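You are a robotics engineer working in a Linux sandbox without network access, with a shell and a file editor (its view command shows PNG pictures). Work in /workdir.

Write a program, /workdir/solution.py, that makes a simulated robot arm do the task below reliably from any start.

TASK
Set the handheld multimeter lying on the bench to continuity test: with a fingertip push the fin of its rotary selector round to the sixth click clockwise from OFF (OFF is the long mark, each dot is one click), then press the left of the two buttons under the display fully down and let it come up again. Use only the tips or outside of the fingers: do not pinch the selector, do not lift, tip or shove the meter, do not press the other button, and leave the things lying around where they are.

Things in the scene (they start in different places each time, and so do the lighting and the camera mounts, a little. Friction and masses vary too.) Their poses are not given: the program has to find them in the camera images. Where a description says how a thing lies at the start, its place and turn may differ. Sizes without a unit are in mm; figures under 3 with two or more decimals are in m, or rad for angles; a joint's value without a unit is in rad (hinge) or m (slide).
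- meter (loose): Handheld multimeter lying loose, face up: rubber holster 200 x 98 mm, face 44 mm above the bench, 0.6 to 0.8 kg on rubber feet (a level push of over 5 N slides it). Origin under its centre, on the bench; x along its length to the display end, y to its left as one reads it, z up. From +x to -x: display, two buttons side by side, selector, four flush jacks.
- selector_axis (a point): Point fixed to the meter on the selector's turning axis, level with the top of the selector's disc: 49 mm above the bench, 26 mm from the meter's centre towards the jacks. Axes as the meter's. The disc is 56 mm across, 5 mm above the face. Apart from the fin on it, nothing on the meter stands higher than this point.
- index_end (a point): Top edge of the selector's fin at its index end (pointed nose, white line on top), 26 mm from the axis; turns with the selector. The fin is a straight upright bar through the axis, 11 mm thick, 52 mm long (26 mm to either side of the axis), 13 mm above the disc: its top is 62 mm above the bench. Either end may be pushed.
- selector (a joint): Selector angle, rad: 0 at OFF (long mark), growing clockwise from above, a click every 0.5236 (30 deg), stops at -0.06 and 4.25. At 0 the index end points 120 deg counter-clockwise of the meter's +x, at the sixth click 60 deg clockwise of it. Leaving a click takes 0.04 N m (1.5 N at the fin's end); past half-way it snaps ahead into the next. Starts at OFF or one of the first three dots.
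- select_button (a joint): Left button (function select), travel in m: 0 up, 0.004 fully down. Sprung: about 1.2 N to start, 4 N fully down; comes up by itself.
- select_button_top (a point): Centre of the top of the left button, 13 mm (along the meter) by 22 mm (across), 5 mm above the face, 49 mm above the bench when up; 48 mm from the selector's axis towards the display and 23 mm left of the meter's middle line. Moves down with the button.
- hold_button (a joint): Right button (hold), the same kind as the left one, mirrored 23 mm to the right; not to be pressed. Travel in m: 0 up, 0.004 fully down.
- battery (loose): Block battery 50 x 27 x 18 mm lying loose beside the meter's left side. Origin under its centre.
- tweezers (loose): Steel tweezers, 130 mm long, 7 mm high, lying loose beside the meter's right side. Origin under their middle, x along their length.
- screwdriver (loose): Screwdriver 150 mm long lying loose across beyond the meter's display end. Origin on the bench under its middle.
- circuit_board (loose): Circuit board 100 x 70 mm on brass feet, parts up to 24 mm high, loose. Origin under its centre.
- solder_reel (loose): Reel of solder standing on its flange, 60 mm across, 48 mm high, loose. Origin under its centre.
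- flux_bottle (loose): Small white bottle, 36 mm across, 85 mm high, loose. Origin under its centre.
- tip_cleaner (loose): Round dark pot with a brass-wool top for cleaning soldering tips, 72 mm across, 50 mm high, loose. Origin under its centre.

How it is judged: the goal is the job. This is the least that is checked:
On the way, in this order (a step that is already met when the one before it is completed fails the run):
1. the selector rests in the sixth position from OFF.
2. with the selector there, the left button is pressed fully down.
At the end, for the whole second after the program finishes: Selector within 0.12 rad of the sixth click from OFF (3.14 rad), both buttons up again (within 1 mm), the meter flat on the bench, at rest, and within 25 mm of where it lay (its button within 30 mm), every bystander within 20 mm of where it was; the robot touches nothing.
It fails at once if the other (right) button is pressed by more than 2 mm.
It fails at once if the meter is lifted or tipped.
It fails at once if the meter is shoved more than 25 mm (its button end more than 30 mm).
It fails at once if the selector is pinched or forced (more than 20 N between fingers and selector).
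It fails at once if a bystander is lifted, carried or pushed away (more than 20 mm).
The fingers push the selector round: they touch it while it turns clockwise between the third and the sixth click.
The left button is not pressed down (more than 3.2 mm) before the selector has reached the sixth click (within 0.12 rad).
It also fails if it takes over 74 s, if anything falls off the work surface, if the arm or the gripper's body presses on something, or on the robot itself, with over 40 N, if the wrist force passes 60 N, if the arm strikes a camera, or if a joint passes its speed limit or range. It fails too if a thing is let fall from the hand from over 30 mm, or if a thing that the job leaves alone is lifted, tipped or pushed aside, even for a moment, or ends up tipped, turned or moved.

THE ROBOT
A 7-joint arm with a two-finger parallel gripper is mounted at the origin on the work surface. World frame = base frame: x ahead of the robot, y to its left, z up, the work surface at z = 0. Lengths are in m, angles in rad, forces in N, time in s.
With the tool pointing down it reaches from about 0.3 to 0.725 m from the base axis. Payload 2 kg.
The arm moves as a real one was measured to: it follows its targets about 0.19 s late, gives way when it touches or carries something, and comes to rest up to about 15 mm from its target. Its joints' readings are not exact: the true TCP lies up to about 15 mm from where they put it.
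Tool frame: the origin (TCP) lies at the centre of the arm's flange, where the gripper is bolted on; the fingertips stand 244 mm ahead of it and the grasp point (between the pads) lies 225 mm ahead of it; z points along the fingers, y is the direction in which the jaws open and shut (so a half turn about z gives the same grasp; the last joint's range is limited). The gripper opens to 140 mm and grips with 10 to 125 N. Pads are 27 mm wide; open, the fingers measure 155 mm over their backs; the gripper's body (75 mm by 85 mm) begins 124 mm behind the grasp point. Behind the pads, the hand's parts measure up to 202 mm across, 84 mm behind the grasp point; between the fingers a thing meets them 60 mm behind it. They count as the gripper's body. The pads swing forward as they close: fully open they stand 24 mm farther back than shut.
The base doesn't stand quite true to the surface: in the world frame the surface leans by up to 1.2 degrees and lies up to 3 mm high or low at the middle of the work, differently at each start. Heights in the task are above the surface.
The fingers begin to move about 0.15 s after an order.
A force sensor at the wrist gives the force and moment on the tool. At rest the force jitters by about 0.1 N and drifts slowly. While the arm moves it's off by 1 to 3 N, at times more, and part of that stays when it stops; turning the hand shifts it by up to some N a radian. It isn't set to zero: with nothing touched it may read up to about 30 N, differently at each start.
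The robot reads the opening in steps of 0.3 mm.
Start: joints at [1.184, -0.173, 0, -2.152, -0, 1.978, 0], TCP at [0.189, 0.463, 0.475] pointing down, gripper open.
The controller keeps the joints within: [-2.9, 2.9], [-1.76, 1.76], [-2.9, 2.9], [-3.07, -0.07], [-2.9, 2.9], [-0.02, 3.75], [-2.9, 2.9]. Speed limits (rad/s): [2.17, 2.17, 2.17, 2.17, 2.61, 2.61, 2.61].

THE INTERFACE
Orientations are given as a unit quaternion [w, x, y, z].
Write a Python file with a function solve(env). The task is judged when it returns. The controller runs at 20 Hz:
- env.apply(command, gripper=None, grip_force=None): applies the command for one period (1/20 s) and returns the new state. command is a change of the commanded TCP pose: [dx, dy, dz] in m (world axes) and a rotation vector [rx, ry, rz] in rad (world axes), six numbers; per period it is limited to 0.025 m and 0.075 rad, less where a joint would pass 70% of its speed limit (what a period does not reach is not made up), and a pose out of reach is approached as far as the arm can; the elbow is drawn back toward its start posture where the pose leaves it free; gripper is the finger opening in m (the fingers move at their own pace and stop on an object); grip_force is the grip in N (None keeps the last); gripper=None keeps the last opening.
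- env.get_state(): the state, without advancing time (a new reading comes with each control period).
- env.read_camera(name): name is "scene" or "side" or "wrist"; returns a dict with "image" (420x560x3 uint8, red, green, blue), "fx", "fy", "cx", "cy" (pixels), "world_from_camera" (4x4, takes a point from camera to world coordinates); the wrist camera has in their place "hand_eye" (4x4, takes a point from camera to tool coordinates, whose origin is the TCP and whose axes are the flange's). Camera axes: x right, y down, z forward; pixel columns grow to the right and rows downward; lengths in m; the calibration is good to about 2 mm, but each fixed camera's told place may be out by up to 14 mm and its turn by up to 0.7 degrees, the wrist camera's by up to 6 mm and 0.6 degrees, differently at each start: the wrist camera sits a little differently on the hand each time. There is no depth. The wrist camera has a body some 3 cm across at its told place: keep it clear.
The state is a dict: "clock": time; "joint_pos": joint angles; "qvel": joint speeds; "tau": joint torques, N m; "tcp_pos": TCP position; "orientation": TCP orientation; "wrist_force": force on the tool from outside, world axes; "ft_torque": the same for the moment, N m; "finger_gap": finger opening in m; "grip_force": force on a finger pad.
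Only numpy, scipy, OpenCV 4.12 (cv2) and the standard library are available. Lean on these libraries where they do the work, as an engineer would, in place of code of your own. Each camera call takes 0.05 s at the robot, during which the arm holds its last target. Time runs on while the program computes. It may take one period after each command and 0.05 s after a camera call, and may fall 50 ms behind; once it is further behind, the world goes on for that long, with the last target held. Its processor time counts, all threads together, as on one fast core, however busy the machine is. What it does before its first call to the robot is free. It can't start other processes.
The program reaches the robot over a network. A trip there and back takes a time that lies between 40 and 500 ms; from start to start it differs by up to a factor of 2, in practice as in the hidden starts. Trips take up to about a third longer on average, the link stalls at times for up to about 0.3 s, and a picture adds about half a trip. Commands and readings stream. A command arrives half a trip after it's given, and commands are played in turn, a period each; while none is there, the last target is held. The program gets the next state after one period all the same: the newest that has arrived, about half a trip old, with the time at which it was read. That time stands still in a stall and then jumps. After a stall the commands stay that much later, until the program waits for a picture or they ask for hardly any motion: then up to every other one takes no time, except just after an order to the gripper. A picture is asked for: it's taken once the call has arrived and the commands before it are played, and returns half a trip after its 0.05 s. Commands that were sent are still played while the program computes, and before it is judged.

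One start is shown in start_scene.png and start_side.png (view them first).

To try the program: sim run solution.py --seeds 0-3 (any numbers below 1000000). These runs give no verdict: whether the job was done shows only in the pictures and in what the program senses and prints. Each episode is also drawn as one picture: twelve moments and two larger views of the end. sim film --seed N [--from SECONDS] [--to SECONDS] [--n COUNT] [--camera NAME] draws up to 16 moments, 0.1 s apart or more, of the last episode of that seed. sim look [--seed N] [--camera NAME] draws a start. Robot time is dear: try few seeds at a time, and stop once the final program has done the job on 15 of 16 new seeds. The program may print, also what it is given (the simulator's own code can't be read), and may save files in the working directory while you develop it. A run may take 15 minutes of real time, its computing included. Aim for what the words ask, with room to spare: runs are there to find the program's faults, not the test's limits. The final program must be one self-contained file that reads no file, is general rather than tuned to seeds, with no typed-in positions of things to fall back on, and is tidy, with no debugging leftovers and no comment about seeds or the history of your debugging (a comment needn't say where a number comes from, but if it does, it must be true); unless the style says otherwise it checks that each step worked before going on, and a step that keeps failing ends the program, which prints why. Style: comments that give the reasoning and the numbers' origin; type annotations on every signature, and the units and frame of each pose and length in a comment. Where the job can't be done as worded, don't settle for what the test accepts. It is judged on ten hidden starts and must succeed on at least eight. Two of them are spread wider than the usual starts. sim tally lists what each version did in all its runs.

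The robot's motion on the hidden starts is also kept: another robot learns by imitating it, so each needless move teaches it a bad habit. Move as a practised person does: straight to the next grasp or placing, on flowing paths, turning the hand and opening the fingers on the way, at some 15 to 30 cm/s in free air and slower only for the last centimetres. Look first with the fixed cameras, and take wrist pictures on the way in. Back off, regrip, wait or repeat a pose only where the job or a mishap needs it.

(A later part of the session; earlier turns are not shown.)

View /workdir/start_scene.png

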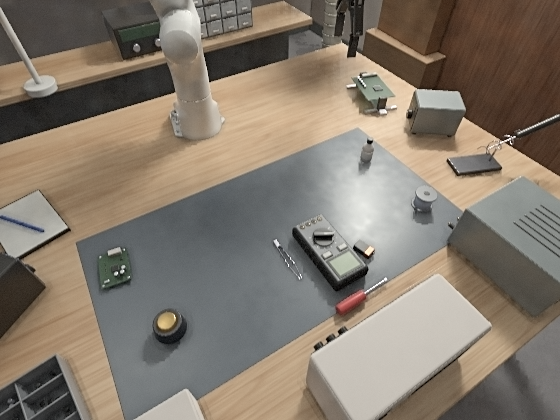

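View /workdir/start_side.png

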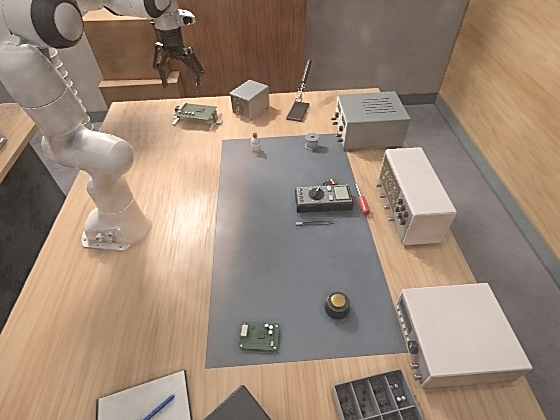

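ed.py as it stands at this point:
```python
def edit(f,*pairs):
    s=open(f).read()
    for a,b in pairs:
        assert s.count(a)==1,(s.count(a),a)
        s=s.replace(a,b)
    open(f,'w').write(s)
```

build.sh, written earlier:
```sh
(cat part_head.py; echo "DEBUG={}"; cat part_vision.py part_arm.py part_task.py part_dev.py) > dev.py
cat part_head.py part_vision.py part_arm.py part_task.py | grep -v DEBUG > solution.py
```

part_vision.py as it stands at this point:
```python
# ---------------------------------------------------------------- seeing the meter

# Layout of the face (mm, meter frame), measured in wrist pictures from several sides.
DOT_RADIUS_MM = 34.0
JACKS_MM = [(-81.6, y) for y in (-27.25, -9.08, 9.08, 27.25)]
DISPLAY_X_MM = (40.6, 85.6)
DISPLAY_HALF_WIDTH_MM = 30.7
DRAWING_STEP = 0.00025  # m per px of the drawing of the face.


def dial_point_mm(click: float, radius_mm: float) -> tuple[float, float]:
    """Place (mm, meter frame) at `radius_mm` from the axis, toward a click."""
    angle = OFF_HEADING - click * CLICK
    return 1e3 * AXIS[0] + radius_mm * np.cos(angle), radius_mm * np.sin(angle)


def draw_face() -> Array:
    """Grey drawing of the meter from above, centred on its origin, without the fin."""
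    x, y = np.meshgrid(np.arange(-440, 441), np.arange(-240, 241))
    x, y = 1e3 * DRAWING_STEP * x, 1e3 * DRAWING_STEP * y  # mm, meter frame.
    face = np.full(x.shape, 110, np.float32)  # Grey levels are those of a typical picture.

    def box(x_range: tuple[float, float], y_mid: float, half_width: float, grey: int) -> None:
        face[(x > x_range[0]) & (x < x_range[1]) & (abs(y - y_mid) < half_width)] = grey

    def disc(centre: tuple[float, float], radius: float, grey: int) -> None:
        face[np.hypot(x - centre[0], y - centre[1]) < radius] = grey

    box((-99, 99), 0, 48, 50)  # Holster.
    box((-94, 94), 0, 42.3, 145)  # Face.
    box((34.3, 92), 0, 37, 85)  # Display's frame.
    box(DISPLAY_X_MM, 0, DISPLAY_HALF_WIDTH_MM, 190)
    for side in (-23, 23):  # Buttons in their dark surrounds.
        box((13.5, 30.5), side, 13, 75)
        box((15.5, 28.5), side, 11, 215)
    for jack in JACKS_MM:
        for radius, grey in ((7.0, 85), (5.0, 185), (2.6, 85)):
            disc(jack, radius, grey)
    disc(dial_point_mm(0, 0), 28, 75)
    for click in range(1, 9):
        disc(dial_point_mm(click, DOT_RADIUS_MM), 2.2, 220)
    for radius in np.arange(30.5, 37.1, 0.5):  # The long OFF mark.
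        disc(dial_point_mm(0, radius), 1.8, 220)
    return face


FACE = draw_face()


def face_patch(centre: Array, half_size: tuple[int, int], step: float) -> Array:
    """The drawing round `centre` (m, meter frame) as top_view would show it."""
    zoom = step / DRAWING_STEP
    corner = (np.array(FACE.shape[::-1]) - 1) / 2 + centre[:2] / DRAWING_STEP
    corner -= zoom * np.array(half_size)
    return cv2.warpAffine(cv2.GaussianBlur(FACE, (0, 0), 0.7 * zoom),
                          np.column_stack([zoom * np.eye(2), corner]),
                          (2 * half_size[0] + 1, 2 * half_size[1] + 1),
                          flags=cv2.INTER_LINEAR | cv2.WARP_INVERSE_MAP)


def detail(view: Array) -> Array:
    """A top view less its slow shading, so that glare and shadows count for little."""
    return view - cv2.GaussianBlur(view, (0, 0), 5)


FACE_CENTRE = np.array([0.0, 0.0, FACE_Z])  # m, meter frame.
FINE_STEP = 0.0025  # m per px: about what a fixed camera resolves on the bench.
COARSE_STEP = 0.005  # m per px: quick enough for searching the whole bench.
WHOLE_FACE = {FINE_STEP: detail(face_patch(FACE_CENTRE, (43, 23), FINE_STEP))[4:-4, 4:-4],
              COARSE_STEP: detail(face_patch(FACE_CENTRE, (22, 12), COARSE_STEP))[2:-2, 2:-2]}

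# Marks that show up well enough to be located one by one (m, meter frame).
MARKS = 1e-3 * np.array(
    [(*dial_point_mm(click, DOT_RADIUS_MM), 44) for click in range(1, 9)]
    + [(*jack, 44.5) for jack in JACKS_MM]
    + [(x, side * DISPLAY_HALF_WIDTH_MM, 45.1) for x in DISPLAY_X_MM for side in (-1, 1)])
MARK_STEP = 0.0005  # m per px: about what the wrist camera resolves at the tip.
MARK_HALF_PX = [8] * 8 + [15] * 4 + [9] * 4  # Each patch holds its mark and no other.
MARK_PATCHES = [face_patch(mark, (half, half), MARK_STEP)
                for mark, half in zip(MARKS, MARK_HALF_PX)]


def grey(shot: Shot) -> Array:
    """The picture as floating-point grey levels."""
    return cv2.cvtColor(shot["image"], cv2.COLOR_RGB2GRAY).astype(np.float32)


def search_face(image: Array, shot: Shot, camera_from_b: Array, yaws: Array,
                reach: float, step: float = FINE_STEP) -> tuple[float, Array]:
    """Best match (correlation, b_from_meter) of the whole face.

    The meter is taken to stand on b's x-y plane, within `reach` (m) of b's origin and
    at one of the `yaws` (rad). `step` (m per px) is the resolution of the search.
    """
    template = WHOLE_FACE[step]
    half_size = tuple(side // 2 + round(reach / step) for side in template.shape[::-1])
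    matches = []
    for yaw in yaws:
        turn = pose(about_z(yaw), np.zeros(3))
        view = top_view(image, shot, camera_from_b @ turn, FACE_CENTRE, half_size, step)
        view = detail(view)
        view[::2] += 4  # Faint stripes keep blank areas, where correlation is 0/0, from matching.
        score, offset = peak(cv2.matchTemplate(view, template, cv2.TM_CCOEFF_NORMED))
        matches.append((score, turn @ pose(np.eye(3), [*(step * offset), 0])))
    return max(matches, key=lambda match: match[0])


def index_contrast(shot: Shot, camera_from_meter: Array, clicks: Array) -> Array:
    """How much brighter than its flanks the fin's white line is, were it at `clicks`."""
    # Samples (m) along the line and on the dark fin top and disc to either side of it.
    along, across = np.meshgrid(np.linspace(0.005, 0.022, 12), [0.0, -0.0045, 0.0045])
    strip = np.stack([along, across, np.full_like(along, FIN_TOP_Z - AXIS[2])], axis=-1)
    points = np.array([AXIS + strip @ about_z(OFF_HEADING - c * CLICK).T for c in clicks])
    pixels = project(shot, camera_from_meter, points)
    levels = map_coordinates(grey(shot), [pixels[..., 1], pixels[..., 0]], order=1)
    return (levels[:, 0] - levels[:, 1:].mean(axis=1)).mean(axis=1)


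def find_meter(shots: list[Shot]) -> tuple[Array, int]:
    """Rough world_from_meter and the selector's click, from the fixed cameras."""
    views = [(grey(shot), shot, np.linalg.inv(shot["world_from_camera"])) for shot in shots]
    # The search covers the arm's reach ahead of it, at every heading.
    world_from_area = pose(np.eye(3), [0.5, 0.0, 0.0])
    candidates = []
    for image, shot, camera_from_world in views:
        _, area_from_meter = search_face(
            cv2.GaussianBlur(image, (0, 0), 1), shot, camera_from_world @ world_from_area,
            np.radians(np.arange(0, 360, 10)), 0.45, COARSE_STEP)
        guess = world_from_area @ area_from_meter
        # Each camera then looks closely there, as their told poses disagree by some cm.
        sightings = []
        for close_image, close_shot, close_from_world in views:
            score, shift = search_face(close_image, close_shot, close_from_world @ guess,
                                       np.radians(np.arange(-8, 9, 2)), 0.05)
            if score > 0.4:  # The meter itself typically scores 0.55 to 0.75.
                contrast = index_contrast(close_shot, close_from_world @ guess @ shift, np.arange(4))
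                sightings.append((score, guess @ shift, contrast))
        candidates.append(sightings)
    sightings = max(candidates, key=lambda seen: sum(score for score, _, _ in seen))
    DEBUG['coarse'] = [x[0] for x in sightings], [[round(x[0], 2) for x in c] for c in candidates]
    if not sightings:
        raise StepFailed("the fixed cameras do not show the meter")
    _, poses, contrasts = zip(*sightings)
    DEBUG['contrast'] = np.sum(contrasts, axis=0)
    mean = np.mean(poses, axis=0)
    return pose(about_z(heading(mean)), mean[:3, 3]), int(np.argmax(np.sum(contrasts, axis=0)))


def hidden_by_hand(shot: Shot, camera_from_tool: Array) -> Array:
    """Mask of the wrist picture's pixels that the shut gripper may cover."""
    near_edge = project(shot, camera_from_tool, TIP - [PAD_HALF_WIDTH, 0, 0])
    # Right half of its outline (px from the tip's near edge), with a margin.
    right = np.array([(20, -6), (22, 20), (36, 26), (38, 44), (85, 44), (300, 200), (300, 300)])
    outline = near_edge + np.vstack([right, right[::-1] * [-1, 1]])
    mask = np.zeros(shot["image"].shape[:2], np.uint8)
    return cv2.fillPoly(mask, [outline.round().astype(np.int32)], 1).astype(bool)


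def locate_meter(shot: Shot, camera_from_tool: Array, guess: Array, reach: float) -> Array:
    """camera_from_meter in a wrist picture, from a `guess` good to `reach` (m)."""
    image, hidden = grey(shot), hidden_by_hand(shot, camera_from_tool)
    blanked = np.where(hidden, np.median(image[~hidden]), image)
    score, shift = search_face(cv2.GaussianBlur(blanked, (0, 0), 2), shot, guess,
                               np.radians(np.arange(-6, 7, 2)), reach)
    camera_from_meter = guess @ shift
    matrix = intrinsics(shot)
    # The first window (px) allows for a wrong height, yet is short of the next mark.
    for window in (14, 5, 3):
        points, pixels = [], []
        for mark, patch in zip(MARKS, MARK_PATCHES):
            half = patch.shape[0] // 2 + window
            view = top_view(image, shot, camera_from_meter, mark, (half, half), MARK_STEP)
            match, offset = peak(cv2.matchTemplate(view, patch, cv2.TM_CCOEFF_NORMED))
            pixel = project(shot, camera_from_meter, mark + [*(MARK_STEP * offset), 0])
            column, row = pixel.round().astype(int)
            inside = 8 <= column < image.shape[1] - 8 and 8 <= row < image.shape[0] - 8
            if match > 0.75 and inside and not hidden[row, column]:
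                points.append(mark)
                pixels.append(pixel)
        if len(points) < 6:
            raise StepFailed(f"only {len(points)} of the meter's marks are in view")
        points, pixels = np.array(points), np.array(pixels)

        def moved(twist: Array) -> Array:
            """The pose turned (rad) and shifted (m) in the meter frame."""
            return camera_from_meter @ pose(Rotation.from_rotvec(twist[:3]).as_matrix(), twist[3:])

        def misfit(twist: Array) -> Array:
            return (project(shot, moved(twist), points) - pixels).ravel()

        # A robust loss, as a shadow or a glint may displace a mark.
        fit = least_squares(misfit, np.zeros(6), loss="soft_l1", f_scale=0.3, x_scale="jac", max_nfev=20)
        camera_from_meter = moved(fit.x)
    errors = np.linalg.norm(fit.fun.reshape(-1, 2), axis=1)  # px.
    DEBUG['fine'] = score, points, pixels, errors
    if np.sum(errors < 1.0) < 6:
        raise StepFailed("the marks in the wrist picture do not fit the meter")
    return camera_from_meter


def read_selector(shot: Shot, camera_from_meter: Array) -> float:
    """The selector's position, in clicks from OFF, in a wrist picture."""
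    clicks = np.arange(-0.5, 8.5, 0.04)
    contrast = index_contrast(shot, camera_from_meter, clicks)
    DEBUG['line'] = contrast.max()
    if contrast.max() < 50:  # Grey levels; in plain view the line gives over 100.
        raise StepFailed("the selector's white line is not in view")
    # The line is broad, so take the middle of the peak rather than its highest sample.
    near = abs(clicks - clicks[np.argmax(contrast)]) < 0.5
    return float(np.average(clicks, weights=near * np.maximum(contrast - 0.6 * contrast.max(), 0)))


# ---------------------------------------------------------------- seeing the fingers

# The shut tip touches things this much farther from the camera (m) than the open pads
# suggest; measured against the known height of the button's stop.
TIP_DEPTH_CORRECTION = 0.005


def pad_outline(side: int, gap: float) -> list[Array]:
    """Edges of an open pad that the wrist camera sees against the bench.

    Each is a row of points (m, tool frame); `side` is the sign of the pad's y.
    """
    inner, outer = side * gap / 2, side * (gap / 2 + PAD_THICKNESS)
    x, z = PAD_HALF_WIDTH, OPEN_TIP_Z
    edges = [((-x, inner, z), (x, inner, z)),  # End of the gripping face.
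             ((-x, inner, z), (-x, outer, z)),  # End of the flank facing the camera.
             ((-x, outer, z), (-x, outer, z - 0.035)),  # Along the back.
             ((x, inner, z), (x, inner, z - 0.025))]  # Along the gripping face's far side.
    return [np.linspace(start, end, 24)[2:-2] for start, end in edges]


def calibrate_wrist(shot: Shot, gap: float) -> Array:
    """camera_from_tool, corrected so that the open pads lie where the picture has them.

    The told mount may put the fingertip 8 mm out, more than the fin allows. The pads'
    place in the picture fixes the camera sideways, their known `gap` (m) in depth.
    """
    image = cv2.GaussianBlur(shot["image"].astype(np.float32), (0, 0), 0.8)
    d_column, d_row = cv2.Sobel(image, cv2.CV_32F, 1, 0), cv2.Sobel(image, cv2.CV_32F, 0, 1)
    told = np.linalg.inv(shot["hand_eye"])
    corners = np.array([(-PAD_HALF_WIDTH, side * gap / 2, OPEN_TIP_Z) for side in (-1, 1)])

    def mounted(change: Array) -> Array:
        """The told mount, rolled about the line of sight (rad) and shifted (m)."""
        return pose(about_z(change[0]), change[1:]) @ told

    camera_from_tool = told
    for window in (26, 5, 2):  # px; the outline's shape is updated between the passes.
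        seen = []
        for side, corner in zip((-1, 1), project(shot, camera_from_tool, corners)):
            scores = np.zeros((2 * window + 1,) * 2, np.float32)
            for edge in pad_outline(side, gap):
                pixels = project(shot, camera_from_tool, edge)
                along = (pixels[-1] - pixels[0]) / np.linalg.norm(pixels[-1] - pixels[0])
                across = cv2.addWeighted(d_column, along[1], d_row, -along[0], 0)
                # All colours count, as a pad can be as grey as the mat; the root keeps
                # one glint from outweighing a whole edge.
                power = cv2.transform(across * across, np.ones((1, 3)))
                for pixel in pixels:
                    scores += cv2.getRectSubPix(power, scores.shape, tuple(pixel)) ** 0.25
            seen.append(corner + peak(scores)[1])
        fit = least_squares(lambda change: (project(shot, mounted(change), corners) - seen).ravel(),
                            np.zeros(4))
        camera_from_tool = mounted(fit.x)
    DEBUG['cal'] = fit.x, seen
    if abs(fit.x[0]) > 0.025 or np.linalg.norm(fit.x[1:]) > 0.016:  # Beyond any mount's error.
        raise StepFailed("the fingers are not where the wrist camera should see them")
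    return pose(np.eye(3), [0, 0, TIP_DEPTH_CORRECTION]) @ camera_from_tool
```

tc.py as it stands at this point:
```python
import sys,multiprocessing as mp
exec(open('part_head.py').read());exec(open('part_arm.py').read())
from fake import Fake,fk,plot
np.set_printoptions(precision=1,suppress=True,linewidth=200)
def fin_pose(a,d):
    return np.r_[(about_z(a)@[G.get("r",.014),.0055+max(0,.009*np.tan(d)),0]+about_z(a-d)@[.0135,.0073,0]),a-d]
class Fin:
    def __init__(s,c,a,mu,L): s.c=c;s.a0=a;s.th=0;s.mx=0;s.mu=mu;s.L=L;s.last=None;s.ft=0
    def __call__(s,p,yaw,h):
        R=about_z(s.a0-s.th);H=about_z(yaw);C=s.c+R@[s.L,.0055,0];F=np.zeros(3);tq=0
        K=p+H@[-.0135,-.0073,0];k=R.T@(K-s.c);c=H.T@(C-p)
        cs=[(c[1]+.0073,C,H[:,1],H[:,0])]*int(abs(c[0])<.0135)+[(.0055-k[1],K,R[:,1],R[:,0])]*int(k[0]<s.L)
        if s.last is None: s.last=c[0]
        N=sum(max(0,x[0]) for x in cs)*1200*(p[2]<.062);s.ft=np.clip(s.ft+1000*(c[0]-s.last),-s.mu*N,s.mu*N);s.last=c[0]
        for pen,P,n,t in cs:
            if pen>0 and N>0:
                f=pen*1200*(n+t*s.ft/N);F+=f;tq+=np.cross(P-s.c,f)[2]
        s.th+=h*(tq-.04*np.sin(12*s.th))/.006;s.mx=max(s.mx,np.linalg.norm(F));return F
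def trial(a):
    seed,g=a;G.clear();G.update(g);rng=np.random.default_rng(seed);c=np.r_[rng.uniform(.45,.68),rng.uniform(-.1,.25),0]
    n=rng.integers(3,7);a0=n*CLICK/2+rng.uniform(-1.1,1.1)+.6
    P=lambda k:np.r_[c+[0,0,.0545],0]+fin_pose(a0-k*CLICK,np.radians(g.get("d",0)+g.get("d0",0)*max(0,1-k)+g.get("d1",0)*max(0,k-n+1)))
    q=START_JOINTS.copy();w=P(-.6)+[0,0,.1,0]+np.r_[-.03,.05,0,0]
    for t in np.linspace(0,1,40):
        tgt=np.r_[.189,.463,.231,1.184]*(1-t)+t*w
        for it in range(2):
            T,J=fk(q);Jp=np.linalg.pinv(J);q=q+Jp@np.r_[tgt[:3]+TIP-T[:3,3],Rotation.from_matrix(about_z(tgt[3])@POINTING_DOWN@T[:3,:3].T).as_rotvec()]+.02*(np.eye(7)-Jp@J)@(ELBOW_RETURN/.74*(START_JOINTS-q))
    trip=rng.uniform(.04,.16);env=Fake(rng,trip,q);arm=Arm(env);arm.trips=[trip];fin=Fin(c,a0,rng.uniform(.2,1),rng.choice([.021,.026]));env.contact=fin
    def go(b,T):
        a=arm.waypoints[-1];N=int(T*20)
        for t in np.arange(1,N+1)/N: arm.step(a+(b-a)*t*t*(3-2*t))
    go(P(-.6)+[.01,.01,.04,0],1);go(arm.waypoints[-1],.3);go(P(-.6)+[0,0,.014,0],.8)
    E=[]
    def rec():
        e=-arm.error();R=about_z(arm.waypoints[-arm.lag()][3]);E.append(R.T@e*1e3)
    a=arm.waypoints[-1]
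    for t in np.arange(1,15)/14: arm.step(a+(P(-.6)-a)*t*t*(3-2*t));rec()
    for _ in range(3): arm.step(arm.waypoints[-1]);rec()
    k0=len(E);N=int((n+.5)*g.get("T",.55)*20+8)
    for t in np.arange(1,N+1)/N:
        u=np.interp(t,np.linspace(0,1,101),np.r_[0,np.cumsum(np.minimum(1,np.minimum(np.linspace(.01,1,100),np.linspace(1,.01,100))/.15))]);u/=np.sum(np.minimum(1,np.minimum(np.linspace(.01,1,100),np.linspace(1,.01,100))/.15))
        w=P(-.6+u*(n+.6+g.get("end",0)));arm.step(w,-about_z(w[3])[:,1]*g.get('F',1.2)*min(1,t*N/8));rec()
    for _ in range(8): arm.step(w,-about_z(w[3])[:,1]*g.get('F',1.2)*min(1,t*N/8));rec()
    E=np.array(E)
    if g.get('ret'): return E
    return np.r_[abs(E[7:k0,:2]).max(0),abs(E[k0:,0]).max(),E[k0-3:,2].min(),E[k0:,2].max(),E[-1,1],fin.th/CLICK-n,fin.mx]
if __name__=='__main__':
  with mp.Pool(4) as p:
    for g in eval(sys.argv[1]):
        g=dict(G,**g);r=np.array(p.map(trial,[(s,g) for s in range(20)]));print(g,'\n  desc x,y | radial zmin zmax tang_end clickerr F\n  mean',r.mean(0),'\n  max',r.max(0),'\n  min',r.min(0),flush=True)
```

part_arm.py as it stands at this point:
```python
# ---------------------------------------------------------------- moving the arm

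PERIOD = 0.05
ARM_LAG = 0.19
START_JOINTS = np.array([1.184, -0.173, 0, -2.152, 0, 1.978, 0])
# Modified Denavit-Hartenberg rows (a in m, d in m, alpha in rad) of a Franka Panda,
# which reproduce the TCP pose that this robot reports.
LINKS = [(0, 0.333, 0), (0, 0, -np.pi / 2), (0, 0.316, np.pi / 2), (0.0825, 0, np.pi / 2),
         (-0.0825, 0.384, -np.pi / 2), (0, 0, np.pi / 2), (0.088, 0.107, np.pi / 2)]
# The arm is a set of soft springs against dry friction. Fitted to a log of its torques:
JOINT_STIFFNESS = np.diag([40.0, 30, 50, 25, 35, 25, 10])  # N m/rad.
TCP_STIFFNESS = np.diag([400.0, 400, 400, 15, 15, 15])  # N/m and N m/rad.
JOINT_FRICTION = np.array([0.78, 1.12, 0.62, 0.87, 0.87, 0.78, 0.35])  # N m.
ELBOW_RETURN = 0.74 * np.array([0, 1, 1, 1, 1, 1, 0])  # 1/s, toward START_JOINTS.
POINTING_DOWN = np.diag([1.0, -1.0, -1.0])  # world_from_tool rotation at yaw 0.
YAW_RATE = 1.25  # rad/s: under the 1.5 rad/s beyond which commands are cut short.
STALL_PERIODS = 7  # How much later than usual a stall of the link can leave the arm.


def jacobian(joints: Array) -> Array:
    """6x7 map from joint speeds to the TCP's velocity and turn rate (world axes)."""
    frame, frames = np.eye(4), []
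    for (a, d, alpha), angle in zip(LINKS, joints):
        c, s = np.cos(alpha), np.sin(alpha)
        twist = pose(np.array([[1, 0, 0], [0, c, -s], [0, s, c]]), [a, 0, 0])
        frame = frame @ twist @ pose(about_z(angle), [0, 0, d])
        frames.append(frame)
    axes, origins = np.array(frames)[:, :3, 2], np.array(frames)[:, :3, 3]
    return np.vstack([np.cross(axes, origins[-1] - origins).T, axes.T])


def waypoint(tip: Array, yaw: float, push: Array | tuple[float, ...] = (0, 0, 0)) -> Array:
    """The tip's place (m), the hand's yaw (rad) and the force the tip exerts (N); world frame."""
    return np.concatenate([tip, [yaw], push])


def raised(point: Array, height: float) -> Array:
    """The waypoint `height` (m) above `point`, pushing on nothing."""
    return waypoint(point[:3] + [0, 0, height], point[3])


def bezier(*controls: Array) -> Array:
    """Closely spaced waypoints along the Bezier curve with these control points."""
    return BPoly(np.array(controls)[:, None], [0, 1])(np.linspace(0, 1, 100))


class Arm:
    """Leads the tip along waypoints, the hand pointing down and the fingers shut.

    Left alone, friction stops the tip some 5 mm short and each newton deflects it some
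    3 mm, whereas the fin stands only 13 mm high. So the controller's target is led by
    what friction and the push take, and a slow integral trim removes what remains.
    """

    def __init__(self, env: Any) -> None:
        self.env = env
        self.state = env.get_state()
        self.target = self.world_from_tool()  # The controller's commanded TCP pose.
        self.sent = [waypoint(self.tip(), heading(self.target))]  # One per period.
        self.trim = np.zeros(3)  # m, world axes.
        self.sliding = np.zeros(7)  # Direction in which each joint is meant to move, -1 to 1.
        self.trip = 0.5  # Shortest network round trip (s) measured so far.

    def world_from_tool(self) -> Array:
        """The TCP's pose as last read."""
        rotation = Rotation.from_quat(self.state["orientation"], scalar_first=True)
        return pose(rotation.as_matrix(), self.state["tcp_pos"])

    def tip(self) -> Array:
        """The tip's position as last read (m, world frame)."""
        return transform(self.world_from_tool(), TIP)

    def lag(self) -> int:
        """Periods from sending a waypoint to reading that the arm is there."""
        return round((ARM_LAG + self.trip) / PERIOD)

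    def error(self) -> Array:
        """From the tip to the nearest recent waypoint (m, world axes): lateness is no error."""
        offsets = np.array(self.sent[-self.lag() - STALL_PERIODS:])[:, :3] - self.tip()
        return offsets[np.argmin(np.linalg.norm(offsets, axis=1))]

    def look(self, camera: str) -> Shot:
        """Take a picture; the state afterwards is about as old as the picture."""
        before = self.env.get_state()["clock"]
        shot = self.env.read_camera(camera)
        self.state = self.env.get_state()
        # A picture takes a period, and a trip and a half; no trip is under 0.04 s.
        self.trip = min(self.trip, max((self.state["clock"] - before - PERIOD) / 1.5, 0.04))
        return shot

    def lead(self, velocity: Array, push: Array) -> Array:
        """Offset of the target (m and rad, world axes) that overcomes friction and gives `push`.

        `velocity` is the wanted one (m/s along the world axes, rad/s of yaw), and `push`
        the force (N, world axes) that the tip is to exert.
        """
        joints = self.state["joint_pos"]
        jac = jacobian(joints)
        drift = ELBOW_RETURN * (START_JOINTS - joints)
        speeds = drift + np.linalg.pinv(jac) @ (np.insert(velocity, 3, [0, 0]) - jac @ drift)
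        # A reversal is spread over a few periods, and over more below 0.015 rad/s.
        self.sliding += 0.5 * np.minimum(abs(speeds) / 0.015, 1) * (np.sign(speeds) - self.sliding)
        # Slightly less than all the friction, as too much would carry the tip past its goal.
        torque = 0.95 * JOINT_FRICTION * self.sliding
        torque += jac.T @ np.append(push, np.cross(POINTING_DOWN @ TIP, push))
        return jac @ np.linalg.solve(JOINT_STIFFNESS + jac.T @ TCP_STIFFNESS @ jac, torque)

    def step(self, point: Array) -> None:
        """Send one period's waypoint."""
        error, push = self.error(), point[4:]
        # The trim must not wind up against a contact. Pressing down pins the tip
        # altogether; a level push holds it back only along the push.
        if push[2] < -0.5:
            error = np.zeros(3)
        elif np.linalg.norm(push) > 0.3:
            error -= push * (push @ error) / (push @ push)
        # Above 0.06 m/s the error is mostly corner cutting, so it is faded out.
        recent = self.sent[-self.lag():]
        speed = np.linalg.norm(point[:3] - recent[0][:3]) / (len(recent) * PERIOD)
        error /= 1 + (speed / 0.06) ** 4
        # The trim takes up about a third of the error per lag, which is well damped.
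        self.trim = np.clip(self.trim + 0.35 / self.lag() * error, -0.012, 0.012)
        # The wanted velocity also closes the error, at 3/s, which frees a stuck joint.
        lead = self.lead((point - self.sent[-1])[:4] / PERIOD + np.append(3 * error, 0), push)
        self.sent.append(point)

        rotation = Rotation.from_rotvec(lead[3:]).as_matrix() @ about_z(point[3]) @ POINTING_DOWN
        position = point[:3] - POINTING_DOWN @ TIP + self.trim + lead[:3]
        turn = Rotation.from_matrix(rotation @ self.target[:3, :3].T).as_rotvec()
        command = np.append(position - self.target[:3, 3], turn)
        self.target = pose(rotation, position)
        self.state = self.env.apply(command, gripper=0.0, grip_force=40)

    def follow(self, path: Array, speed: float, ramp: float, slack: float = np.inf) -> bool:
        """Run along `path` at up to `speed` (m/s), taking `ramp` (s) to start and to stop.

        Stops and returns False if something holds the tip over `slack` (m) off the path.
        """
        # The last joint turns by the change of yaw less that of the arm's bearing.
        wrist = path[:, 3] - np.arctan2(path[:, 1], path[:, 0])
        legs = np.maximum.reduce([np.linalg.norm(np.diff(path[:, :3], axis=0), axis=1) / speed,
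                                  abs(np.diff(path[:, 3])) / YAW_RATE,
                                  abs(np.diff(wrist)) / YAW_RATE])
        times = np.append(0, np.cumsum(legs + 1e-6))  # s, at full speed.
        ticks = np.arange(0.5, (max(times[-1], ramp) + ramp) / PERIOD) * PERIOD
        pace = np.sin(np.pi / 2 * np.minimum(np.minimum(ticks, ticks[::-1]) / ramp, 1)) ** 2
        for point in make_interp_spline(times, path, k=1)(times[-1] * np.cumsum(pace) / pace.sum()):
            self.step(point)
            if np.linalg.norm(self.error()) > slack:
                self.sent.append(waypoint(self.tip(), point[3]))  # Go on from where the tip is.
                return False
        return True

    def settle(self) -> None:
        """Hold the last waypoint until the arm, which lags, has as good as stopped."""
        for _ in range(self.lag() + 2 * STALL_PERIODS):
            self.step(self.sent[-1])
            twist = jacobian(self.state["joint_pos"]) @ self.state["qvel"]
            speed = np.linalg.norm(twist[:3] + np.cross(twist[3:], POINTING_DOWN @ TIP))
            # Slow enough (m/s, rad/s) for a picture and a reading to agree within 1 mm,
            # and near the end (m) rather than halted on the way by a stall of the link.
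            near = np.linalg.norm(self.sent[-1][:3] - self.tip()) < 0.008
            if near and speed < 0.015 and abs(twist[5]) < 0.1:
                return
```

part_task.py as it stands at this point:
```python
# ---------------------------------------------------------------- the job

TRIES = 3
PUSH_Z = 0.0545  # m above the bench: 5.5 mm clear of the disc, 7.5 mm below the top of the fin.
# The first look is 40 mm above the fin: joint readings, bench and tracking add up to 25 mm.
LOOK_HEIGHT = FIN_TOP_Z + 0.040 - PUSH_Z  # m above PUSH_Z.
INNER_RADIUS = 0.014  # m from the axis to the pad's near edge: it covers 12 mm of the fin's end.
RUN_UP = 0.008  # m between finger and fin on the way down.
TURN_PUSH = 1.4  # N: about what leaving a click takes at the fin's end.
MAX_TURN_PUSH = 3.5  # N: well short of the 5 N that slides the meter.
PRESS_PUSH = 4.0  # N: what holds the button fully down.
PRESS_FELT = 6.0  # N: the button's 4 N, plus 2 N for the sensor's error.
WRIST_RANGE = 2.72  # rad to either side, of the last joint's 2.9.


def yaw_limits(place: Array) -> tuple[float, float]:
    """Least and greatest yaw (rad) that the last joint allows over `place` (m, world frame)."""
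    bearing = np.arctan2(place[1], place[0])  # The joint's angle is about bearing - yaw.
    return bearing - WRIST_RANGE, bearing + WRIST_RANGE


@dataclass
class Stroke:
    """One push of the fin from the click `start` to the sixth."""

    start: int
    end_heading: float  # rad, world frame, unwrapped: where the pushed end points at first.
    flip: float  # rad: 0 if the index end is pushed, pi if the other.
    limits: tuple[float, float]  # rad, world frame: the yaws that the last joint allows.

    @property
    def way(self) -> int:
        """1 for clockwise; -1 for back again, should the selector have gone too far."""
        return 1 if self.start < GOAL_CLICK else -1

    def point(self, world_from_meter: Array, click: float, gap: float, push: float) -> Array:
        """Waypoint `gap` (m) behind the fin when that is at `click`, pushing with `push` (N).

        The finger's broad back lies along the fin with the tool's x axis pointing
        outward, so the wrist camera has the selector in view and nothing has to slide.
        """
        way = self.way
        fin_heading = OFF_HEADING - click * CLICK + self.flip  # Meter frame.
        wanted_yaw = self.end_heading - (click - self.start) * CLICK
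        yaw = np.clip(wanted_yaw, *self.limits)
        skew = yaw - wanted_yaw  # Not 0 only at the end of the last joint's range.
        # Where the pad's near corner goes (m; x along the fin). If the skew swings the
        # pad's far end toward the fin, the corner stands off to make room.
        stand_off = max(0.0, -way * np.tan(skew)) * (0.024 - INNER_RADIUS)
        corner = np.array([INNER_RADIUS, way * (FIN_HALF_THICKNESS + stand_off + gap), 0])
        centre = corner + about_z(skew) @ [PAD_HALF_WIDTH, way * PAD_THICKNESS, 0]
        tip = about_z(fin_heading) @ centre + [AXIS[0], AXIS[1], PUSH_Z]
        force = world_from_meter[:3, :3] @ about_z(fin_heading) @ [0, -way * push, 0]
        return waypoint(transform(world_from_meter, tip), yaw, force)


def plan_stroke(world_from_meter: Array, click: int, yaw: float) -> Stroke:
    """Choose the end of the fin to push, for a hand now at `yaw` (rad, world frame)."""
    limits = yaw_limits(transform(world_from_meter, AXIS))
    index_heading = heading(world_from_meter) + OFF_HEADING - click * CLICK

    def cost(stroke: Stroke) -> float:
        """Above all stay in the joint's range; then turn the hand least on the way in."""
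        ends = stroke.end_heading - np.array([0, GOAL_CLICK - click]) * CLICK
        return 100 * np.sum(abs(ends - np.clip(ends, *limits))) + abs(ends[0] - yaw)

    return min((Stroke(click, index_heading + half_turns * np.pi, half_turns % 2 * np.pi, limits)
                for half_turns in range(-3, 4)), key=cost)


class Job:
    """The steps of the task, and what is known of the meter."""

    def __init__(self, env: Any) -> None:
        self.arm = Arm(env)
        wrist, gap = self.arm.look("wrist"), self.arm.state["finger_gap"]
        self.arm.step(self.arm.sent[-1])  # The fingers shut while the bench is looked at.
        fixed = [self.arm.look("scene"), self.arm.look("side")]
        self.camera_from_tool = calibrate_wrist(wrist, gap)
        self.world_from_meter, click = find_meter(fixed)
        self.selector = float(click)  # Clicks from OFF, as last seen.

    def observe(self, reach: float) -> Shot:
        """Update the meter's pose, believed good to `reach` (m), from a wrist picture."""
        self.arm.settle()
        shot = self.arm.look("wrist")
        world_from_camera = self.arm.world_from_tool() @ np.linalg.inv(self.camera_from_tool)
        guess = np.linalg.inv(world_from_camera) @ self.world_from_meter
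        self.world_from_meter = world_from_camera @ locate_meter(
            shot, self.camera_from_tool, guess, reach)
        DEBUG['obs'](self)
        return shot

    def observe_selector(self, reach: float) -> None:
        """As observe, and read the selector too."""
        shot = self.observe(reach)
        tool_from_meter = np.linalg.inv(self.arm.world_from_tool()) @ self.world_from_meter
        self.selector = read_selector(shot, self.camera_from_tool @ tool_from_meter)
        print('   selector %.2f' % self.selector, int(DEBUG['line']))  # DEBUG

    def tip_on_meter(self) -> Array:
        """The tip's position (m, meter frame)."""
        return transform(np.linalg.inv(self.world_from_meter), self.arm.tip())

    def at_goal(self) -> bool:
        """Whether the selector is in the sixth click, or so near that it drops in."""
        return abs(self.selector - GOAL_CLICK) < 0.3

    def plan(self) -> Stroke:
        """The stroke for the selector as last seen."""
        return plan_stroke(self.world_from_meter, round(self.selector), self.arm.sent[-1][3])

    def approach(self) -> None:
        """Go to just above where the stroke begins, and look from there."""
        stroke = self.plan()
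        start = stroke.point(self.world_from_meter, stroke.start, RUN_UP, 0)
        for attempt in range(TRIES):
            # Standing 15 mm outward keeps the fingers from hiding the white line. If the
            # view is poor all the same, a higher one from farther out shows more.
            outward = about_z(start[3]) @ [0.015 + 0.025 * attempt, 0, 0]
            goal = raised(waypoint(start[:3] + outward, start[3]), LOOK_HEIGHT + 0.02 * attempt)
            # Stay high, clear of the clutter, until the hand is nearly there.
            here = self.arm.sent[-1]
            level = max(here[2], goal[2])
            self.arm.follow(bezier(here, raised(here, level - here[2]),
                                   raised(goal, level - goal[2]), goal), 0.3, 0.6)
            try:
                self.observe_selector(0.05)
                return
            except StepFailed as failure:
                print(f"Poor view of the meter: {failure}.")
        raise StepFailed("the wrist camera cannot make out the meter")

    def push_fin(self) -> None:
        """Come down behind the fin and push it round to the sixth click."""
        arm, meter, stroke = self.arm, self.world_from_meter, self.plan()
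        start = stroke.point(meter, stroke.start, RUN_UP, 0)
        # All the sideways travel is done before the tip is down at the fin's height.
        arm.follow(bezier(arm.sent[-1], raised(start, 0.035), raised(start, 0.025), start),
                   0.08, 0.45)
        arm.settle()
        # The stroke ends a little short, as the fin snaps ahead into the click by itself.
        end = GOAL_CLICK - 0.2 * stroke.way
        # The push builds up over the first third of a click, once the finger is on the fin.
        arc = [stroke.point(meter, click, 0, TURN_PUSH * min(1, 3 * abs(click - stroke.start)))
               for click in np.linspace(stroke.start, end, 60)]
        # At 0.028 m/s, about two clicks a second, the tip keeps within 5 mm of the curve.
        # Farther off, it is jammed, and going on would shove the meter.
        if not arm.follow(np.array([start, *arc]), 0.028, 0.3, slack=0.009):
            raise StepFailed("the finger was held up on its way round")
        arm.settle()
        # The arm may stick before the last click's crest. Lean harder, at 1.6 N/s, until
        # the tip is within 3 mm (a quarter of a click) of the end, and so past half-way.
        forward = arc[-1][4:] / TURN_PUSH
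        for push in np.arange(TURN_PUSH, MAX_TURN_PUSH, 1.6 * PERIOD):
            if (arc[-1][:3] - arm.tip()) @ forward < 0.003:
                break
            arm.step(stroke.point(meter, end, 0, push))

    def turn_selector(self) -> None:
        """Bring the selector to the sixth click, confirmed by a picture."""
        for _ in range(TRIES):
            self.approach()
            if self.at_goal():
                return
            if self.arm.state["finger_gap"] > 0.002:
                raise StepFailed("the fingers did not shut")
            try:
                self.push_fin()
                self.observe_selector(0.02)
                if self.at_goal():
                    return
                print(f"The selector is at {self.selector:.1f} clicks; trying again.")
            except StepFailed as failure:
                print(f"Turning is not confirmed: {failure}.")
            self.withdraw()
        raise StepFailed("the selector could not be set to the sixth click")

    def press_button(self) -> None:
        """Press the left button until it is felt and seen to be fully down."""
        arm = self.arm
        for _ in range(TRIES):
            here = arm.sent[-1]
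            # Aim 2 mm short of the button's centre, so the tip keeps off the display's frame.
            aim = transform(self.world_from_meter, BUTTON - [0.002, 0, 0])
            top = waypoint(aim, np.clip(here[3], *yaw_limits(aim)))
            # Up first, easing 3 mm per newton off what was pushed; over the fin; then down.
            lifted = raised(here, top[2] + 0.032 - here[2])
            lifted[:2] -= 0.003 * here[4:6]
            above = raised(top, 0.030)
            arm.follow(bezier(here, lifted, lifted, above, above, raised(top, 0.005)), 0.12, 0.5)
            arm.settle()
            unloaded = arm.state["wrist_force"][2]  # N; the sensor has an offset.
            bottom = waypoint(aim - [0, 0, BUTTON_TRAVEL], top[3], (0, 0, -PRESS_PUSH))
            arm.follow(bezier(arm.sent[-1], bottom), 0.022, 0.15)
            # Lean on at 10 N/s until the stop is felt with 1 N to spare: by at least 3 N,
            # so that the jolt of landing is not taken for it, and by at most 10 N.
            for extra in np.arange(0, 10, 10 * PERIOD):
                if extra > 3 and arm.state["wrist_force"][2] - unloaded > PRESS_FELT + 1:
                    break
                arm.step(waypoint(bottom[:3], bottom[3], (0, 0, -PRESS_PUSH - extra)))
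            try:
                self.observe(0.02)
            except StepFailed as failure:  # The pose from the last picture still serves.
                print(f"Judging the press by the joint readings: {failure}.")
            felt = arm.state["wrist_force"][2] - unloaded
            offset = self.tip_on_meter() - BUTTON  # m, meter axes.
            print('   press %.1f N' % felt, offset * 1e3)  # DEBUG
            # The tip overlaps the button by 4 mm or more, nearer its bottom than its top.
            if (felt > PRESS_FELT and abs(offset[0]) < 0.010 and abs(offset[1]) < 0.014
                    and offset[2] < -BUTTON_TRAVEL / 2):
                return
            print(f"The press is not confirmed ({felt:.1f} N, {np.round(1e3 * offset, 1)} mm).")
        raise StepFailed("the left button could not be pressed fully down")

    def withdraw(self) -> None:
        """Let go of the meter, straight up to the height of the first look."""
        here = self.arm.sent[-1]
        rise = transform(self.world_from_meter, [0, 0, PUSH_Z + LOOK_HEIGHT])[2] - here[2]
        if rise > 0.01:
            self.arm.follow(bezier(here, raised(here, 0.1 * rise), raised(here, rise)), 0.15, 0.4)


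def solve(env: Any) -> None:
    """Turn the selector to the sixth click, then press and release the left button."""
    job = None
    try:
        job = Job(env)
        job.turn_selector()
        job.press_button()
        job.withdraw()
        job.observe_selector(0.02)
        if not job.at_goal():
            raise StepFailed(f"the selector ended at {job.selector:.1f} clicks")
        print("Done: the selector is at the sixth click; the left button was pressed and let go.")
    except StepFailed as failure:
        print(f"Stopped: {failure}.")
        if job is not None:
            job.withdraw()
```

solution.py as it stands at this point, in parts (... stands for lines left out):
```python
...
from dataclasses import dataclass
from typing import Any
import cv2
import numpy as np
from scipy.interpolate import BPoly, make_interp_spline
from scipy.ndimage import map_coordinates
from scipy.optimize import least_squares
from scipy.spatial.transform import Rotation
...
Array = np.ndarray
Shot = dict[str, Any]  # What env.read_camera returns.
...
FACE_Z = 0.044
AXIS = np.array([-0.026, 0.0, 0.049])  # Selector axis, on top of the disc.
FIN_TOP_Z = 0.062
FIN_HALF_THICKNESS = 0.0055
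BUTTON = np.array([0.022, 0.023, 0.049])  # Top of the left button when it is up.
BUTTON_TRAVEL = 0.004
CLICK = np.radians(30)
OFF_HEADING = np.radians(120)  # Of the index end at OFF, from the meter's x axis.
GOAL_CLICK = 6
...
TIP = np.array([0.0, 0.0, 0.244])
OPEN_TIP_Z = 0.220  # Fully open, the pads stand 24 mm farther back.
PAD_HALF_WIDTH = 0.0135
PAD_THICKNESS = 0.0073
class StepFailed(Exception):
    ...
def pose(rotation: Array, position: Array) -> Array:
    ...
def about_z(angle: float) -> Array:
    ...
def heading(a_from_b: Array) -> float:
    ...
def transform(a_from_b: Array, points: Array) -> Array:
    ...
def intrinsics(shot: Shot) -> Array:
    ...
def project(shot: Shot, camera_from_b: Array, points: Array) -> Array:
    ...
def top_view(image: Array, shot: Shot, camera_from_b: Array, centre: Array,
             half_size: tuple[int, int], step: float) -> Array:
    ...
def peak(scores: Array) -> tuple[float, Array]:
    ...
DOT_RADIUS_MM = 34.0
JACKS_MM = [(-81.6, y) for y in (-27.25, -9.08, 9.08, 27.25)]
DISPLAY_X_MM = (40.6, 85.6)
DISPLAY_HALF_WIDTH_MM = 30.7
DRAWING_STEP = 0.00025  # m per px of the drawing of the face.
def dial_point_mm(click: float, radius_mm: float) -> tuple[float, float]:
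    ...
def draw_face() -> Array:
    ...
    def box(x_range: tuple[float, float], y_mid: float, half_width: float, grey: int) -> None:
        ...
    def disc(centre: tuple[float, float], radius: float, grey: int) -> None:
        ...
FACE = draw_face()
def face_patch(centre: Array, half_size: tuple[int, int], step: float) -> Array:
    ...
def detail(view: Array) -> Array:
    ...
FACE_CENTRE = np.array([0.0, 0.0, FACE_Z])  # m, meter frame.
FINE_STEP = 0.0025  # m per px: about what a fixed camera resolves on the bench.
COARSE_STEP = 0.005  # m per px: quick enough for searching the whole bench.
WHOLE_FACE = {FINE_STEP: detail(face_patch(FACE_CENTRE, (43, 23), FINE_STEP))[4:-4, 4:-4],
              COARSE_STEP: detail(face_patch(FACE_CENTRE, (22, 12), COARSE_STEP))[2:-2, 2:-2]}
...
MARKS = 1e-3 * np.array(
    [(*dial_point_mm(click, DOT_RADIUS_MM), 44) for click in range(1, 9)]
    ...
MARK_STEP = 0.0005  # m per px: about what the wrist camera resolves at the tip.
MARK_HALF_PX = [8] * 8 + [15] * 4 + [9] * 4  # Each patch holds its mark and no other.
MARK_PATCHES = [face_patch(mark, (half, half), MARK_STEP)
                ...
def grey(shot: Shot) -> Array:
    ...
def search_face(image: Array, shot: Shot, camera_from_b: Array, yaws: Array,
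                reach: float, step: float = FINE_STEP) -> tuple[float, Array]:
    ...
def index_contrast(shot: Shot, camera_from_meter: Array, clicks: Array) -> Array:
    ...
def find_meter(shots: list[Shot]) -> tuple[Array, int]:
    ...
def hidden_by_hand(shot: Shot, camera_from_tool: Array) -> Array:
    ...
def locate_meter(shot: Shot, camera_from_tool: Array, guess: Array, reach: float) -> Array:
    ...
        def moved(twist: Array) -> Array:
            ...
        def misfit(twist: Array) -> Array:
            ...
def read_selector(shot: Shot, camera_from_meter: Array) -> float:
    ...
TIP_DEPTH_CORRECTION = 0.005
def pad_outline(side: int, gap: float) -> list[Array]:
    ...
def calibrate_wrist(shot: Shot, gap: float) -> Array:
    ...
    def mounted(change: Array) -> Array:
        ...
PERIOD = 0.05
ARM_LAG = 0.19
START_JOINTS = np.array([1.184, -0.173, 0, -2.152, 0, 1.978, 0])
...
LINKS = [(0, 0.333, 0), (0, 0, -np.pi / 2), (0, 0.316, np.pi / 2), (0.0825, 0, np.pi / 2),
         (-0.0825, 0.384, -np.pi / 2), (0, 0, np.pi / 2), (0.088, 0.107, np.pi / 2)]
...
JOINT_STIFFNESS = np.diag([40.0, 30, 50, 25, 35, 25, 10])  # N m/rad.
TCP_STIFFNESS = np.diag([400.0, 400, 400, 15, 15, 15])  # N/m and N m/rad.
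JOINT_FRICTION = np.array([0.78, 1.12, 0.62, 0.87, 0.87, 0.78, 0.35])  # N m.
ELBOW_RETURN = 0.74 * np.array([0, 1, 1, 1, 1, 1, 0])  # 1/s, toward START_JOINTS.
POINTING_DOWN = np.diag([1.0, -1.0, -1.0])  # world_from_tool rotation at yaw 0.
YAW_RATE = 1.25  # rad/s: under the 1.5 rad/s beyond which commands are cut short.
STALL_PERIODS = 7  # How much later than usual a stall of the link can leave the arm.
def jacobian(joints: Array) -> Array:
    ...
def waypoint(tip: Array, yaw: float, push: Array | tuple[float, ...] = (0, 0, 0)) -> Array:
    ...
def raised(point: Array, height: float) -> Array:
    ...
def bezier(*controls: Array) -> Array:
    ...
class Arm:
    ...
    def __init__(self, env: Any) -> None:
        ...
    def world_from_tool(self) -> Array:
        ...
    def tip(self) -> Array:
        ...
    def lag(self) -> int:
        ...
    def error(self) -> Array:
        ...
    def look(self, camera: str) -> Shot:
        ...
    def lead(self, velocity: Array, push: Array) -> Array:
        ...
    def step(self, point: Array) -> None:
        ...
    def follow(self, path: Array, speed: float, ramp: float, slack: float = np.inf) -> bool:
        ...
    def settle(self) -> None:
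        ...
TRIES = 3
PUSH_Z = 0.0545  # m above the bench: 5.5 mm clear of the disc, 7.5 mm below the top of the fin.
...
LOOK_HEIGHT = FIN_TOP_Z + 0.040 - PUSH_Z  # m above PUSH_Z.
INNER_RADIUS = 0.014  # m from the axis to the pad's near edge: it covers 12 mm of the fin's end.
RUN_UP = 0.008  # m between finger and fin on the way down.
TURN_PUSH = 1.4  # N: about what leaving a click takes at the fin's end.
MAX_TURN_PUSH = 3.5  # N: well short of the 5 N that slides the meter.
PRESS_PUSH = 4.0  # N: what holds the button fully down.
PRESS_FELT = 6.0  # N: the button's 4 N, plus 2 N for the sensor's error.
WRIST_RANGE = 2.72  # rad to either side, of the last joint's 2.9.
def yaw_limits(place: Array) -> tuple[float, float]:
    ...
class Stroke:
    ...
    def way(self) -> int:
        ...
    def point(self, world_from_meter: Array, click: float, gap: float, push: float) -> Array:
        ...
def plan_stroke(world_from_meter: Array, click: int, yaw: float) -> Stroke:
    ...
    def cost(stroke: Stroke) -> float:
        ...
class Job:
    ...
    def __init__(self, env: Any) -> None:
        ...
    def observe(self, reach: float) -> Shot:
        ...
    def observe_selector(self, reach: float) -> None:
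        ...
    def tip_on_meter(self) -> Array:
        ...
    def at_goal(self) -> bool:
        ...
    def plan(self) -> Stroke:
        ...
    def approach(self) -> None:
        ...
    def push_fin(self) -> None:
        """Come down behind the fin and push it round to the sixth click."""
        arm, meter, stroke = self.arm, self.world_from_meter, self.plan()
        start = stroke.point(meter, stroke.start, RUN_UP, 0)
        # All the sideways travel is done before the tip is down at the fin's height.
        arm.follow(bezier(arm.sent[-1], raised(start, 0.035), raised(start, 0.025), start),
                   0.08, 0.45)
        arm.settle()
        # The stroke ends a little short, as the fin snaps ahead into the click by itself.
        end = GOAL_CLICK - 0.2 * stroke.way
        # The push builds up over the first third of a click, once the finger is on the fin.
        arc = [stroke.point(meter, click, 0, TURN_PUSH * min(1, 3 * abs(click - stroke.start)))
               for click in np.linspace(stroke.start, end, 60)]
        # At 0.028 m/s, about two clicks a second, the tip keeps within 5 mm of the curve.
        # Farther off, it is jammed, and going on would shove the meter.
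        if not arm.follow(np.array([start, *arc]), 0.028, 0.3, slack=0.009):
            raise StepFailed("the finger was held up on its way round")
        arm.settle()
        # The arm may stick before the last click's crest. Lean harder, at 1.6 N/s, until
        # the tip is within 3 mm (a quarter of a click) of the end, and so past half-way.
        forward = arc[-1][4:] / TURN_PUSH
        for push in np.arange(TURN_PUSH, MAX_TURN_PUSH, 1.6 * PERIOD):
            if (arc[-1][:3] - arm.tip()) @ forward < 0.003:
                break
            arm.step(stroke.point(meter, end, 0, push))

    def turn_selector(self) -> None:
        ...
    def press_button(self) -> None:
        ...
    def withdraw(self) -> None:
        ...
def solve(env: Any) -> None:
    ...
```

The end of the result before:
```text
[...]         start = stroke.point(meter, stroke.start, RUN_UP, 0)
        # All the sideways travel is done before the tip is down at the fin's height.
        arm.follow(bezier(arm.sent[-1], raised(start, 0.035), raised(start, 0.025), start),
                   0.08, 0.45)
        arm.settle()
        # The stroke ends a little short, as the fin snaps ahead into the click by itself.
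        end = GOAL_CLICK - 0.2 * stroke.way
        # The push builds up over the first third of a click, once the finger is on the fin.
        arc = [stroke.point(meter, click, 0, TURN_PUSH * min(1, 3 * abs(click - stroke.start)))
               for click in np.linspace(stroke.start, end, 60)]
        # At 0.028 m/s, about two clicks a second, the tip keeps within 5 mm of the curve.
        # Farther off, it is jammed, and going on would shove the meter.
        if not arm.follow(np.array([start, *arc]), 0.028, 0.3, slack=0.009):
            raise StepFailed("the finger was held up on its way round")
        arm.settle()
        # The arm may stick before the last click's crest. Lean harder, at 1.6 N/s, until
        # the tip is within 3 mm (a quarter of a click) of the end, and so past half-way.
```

```bash
cd /workdir; python - <<'E'
from ed import edit
edit('part_vision.py',('''    score, shift = search_face(cv2.GaussianBlur(blanked, (0, 0), 2), shot, guess,
                               np.radians(np.arange(-6, 7, 2)), reach)
    camera_from_meter = guess @ shift
    matrix = intrinsics(shot)
''','''    _, shift = search_face(cv2.GaussianBlur(blanked, (0, 0), 2), shot, guess,
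                           np.radians(np.arange(-6, 7, 2)), reach)
    score = _  # DEBUG
    camera_from_meter = guess @ shift
'''),
('''        def misfit(twist: Array) -> Array:
''','''        def misfit(twist: Array) -> Array:
            """Where that pose puts the marks, less where they were seen (px)."""
'''),
('''f_scale=0.3, x_scale="jac", max_nfev=20)''','''f_scale=0.3,
                            x_scale="jac", max_nfev=20)'''),
('''                contrast = index_contrast(close_shot, close_from_world @ guess @ shift, np.arange(4))
                sightings.append((score, guess @ shift, contrast))''','''                found = guess @ shift  # world_from_meter.
                contrast = index_contrast(close_shot, close_from_world @ found, np.arange(4))
                sightings.append((score, found, contrast))'''),
('''half_width: float, grey: int) -> None:
''','''half_width: float, level: int) -> None:
        """Paint a rectangle (mm, meter frame)."""
'''),('< half_width)] = grey','< half_width)] = level'),
('''radius: float, grey: int) -> None:
''','''radius: float, level: int) -> None:
        """Paint a disc (mm, meter frame)."""
'''),('< radius] = grey','< radius] = level'),('for radius, grey in','for radius, level in'),('disc(jack, radius, grey)','disc(jack, radius, level)'),
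('''    disc(dial_point_mm(0, 0), 28, 75)''','''    disc(dial_point_mm(0, 0), 28, 75)  # Selector.'''),
('''    # The search covers the arm's reach ahead of it, at every heading.''','''    # The search covers the arm's reach ahead of it (m, world frame), at every heading.'''),
('''    # The first window (px) allows''','''    # Each mark is sought near where the pose puts it, and the pose refitted. Six marks
    # give twice the equations that a pose needs, so a false fit shows.
    # The first window (px) allows'''),
('''> 0.016:  # Beyond any mount's error.
''','''> 0.016:
'''),('''    if abs(fit.x[0]) > 0.025''','''    # Limits (rad, m): about twice what the mount is said to be out by.
    if abs(fit.x[0]) > 0.025'''))
edit('part_arm.py',('PERIOD = 0.05\nARM_LAG = 0.19\n','PERIOD = 0.05  # s.\nARM_LAG = 0.19  # s.\n'),('1.978, 0])','1.978, 0])  # rad.'),
("# The arm is a set of soft springs against dry friction. Fitted to a log of its torques:","# The arm acts as soft springs against dry friction; rounded from fits to logs of its torques:"))
edit('part_task.py',('# Meter frame.\n','# rad, meter frame.\n'),
('''        # All the sideways travel is done before''','''        # Nearly all the sideways travel is done before'''),
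(''' the tip is down at the fin's height.''',''' the tip is at the fin's height.'''),
('''        stand_off = max(''','''        # The fin's shoulder is about 0.024 m out.
        stand_off = max('''))
E
sh build.sh; OMP_NUM_THREADS=1 python toff.py 48 | grep -v '\[\] Done'
sed 's/end = GOAL_CLICK - 0.2 \* stroke.way/end = GOAL_CLICK - 0.2 * stroke.way + (stroke.way > 0)/' dev.py > dev_over.py; sim run dev_over.py --seeds 6
```

```text
40 k0 t=17.7 sel=6.00 F=2.6 z=53.7..56.5 r=12.5..15.0 press 10.3 [-4.1  0.  -0.2] lim [63.1 84.1 65.6 92.1] ['The selector is at 5.3 clicks; trying ag'] Done: th
seed 6: ran (18.34 s, 0.09 s of it while the program computed)
  peaks (forces smoothed over 0.04 s; joint_speed as a share of its limit): {'wrist_N': 10.94, 'joint_speed': 0.35}
  printed:
    coarse [0.72, 0.62] [  1.2 -12.6 -24.4 131.6] cal [-0.2  2.4  2.7 -6.9] trip 0.04
    t=3.8 axis [525.9  14.6  54.3] yaw 169.2 tip [-49.5 -55.3  98.5] match 0.74 n=15 e=0.22 q7 -0.26
       selector 2.99 158
    t=8.4 axis [525.3  15.8  53.5] yaw 169.1 tip [-40.   27.   54.2] match 0.71 n=15 e=0.72 q7 1.60
       selector 7.07 157
    The selector is at 7.1 clicks; trying again.
    t=10.7 axis [526.3  15.   53.1] yaw 169.0 tip [ -2.2  42.9 103.3] match 0.82 n=16 e=0.20 q7 1.72
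       selector 7.02 152
    t=13.4 axis [525.5  16.1  53.4] yaw 169.2 tip [-28.4  31.   55.8] match 0.71 n=14 e=0.31 q7 1.32
       selector 5.93 163
    t=15.8 axis [526.   16.9  53.8] yaw 169.2 tip [22.4 24.  45.3] match 0.69 n=13 e=0.64 q7 1.34
       press 10.6 N [ 0.4  1.  -3.7]
    t=17.0 axis [525.1  15.   52.1] yaw 169.0 tip [ 19.4  22.6 106.2] match 0.74 n=16 e=0.26 q7 1.34
       selector 6.01 166
    Done: the selector is at the sixth click; the left button was pressed and let go.
    data/r_7734d.pkl
seed 6 drawn, picture: /workdir/pics/film_13_6.png
1 run
```

```bash
cd /workdir; python - <<'E'
from ed import edit
edit('part_task.py',('GOAL_CLICK - 0.2 *','GOAL_CLICK - 0.15 *'),('@ forward < 0.003','@ forward < 0.002'),('within 3 mm (a quarter of a click) of the end, and so past half-way.','within 2 mm of the end, and so well past half-way.'))
E
sh build.sh; OMP_NUM_THREADS=1 python toff.py 48 | grep -v '\[\] Done'; grep -n -i 'debug\|seed' solution.py; sim run solution.py --seeds 2000-2007
```

```text
seed 2000: ran (14.87 s, 0.12 s of it while the program computed)
  peaks (forces smoothed over 0.04 s; joint_speed as a share of its limit): {'wrist_N': 9.13, 'joint_speed': 0.43}
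  printed:
    The selector is at 6.3 clicks; trying again.
    Done: the selector is at the sixth click; the left button was pressed and let go.
seed 2001: ran (15.19 s, 0.11 s of it while the program computed)
  peaks (forces smoothed over 0.04 s; joint_speed as a share of its limit): {'wrist_N': 9.93, 'joint_speed': 0.36}
  printed:
    Done: the selector is at the sixth click; the left button was pressed and let go.
seed 2002: ran (14.82 s, 0.13 s of it while the program computed)
  peaks (forces smoothed over 0.04 s; joint_speed as a share of its limit): {'wrist_N': 7.84, 'joint_speed': 0.34}
  printed:
    Done: the selector is at the sixth click; the left button was pressed and let go.
seed 2003: ran (13.52 s, 0.11 s of it while the program computed)
  peaks (forces smoothed over 0.04 s; joint_speed as a share of its limit): {'wrist_N': 10.87, 'joint_speed': 0.35}
  printed:
    Done: the selector is at the sixth click; the left button was pressed and let go.
seed 2004: ran (14.84 s, 0.11 s of it while the program computed)
  peaks (forces smoothed over 0.04 s; joint_speed as a share of its limit): {'wrist_N': 9.49, 'joint_speed': 0.37}
  printed:
    Done: the selector is at the sixth click; the left button was pressed and let go.
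seed 2005: ran (12.91 s, 0.12 s of it while the program computed)
  peaks (forces smoothed over 0.04 s; joint_speed as a share of its limit): {'wrist_N': 10.59, 'joint_speed': 0.41}
  printed:
    Done: the selector is at the sixth click; the left button was pressed and let go.
seed 2006: ran (12.44 s, 0.12 s of it while the program computed)
  peaks (forces smoothed over 0.04 s; joint_speed as a share of its limit): {'wrist_N': 11.94, 'joint_speed': 0.42}
  printed:
    Done: the selector is at the sixth click; the left button was pressed and let go.
seed 2007: ran (13.89 s, 0.12 s of it while the program computed)
  peaks (forces smoothed over 0.04 s; joint_speed as a share of its limit): {'wrist_N': 11.59, 'joint_speed': 0.34}
  printed:
    Done: the selector is at the sixth click; the left button was pressed and let go.
seed 2000 drawn, picture: /workdir/pics/film_21_2000.png
seed 2001 drawn, picture: /workdir/pics/film_21_2001.png
seed 2002 drawn, picture: /workdir/pics/film_21_2002.png
seed 2003 drawn, picture: /workdir/pics/film_21_2003.png
seed 2004 drawn, picture: /workdir/pics/film_21_2004.png
seed 2005 drawn, picture: /workdir/pics/film_21_2005.png
seed 2006 drawn, picture: /workdir/pics/film_21_2006.png
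seed 2007 drawn, picture: /workdir/pics/film_21_2007.png
8 run
```

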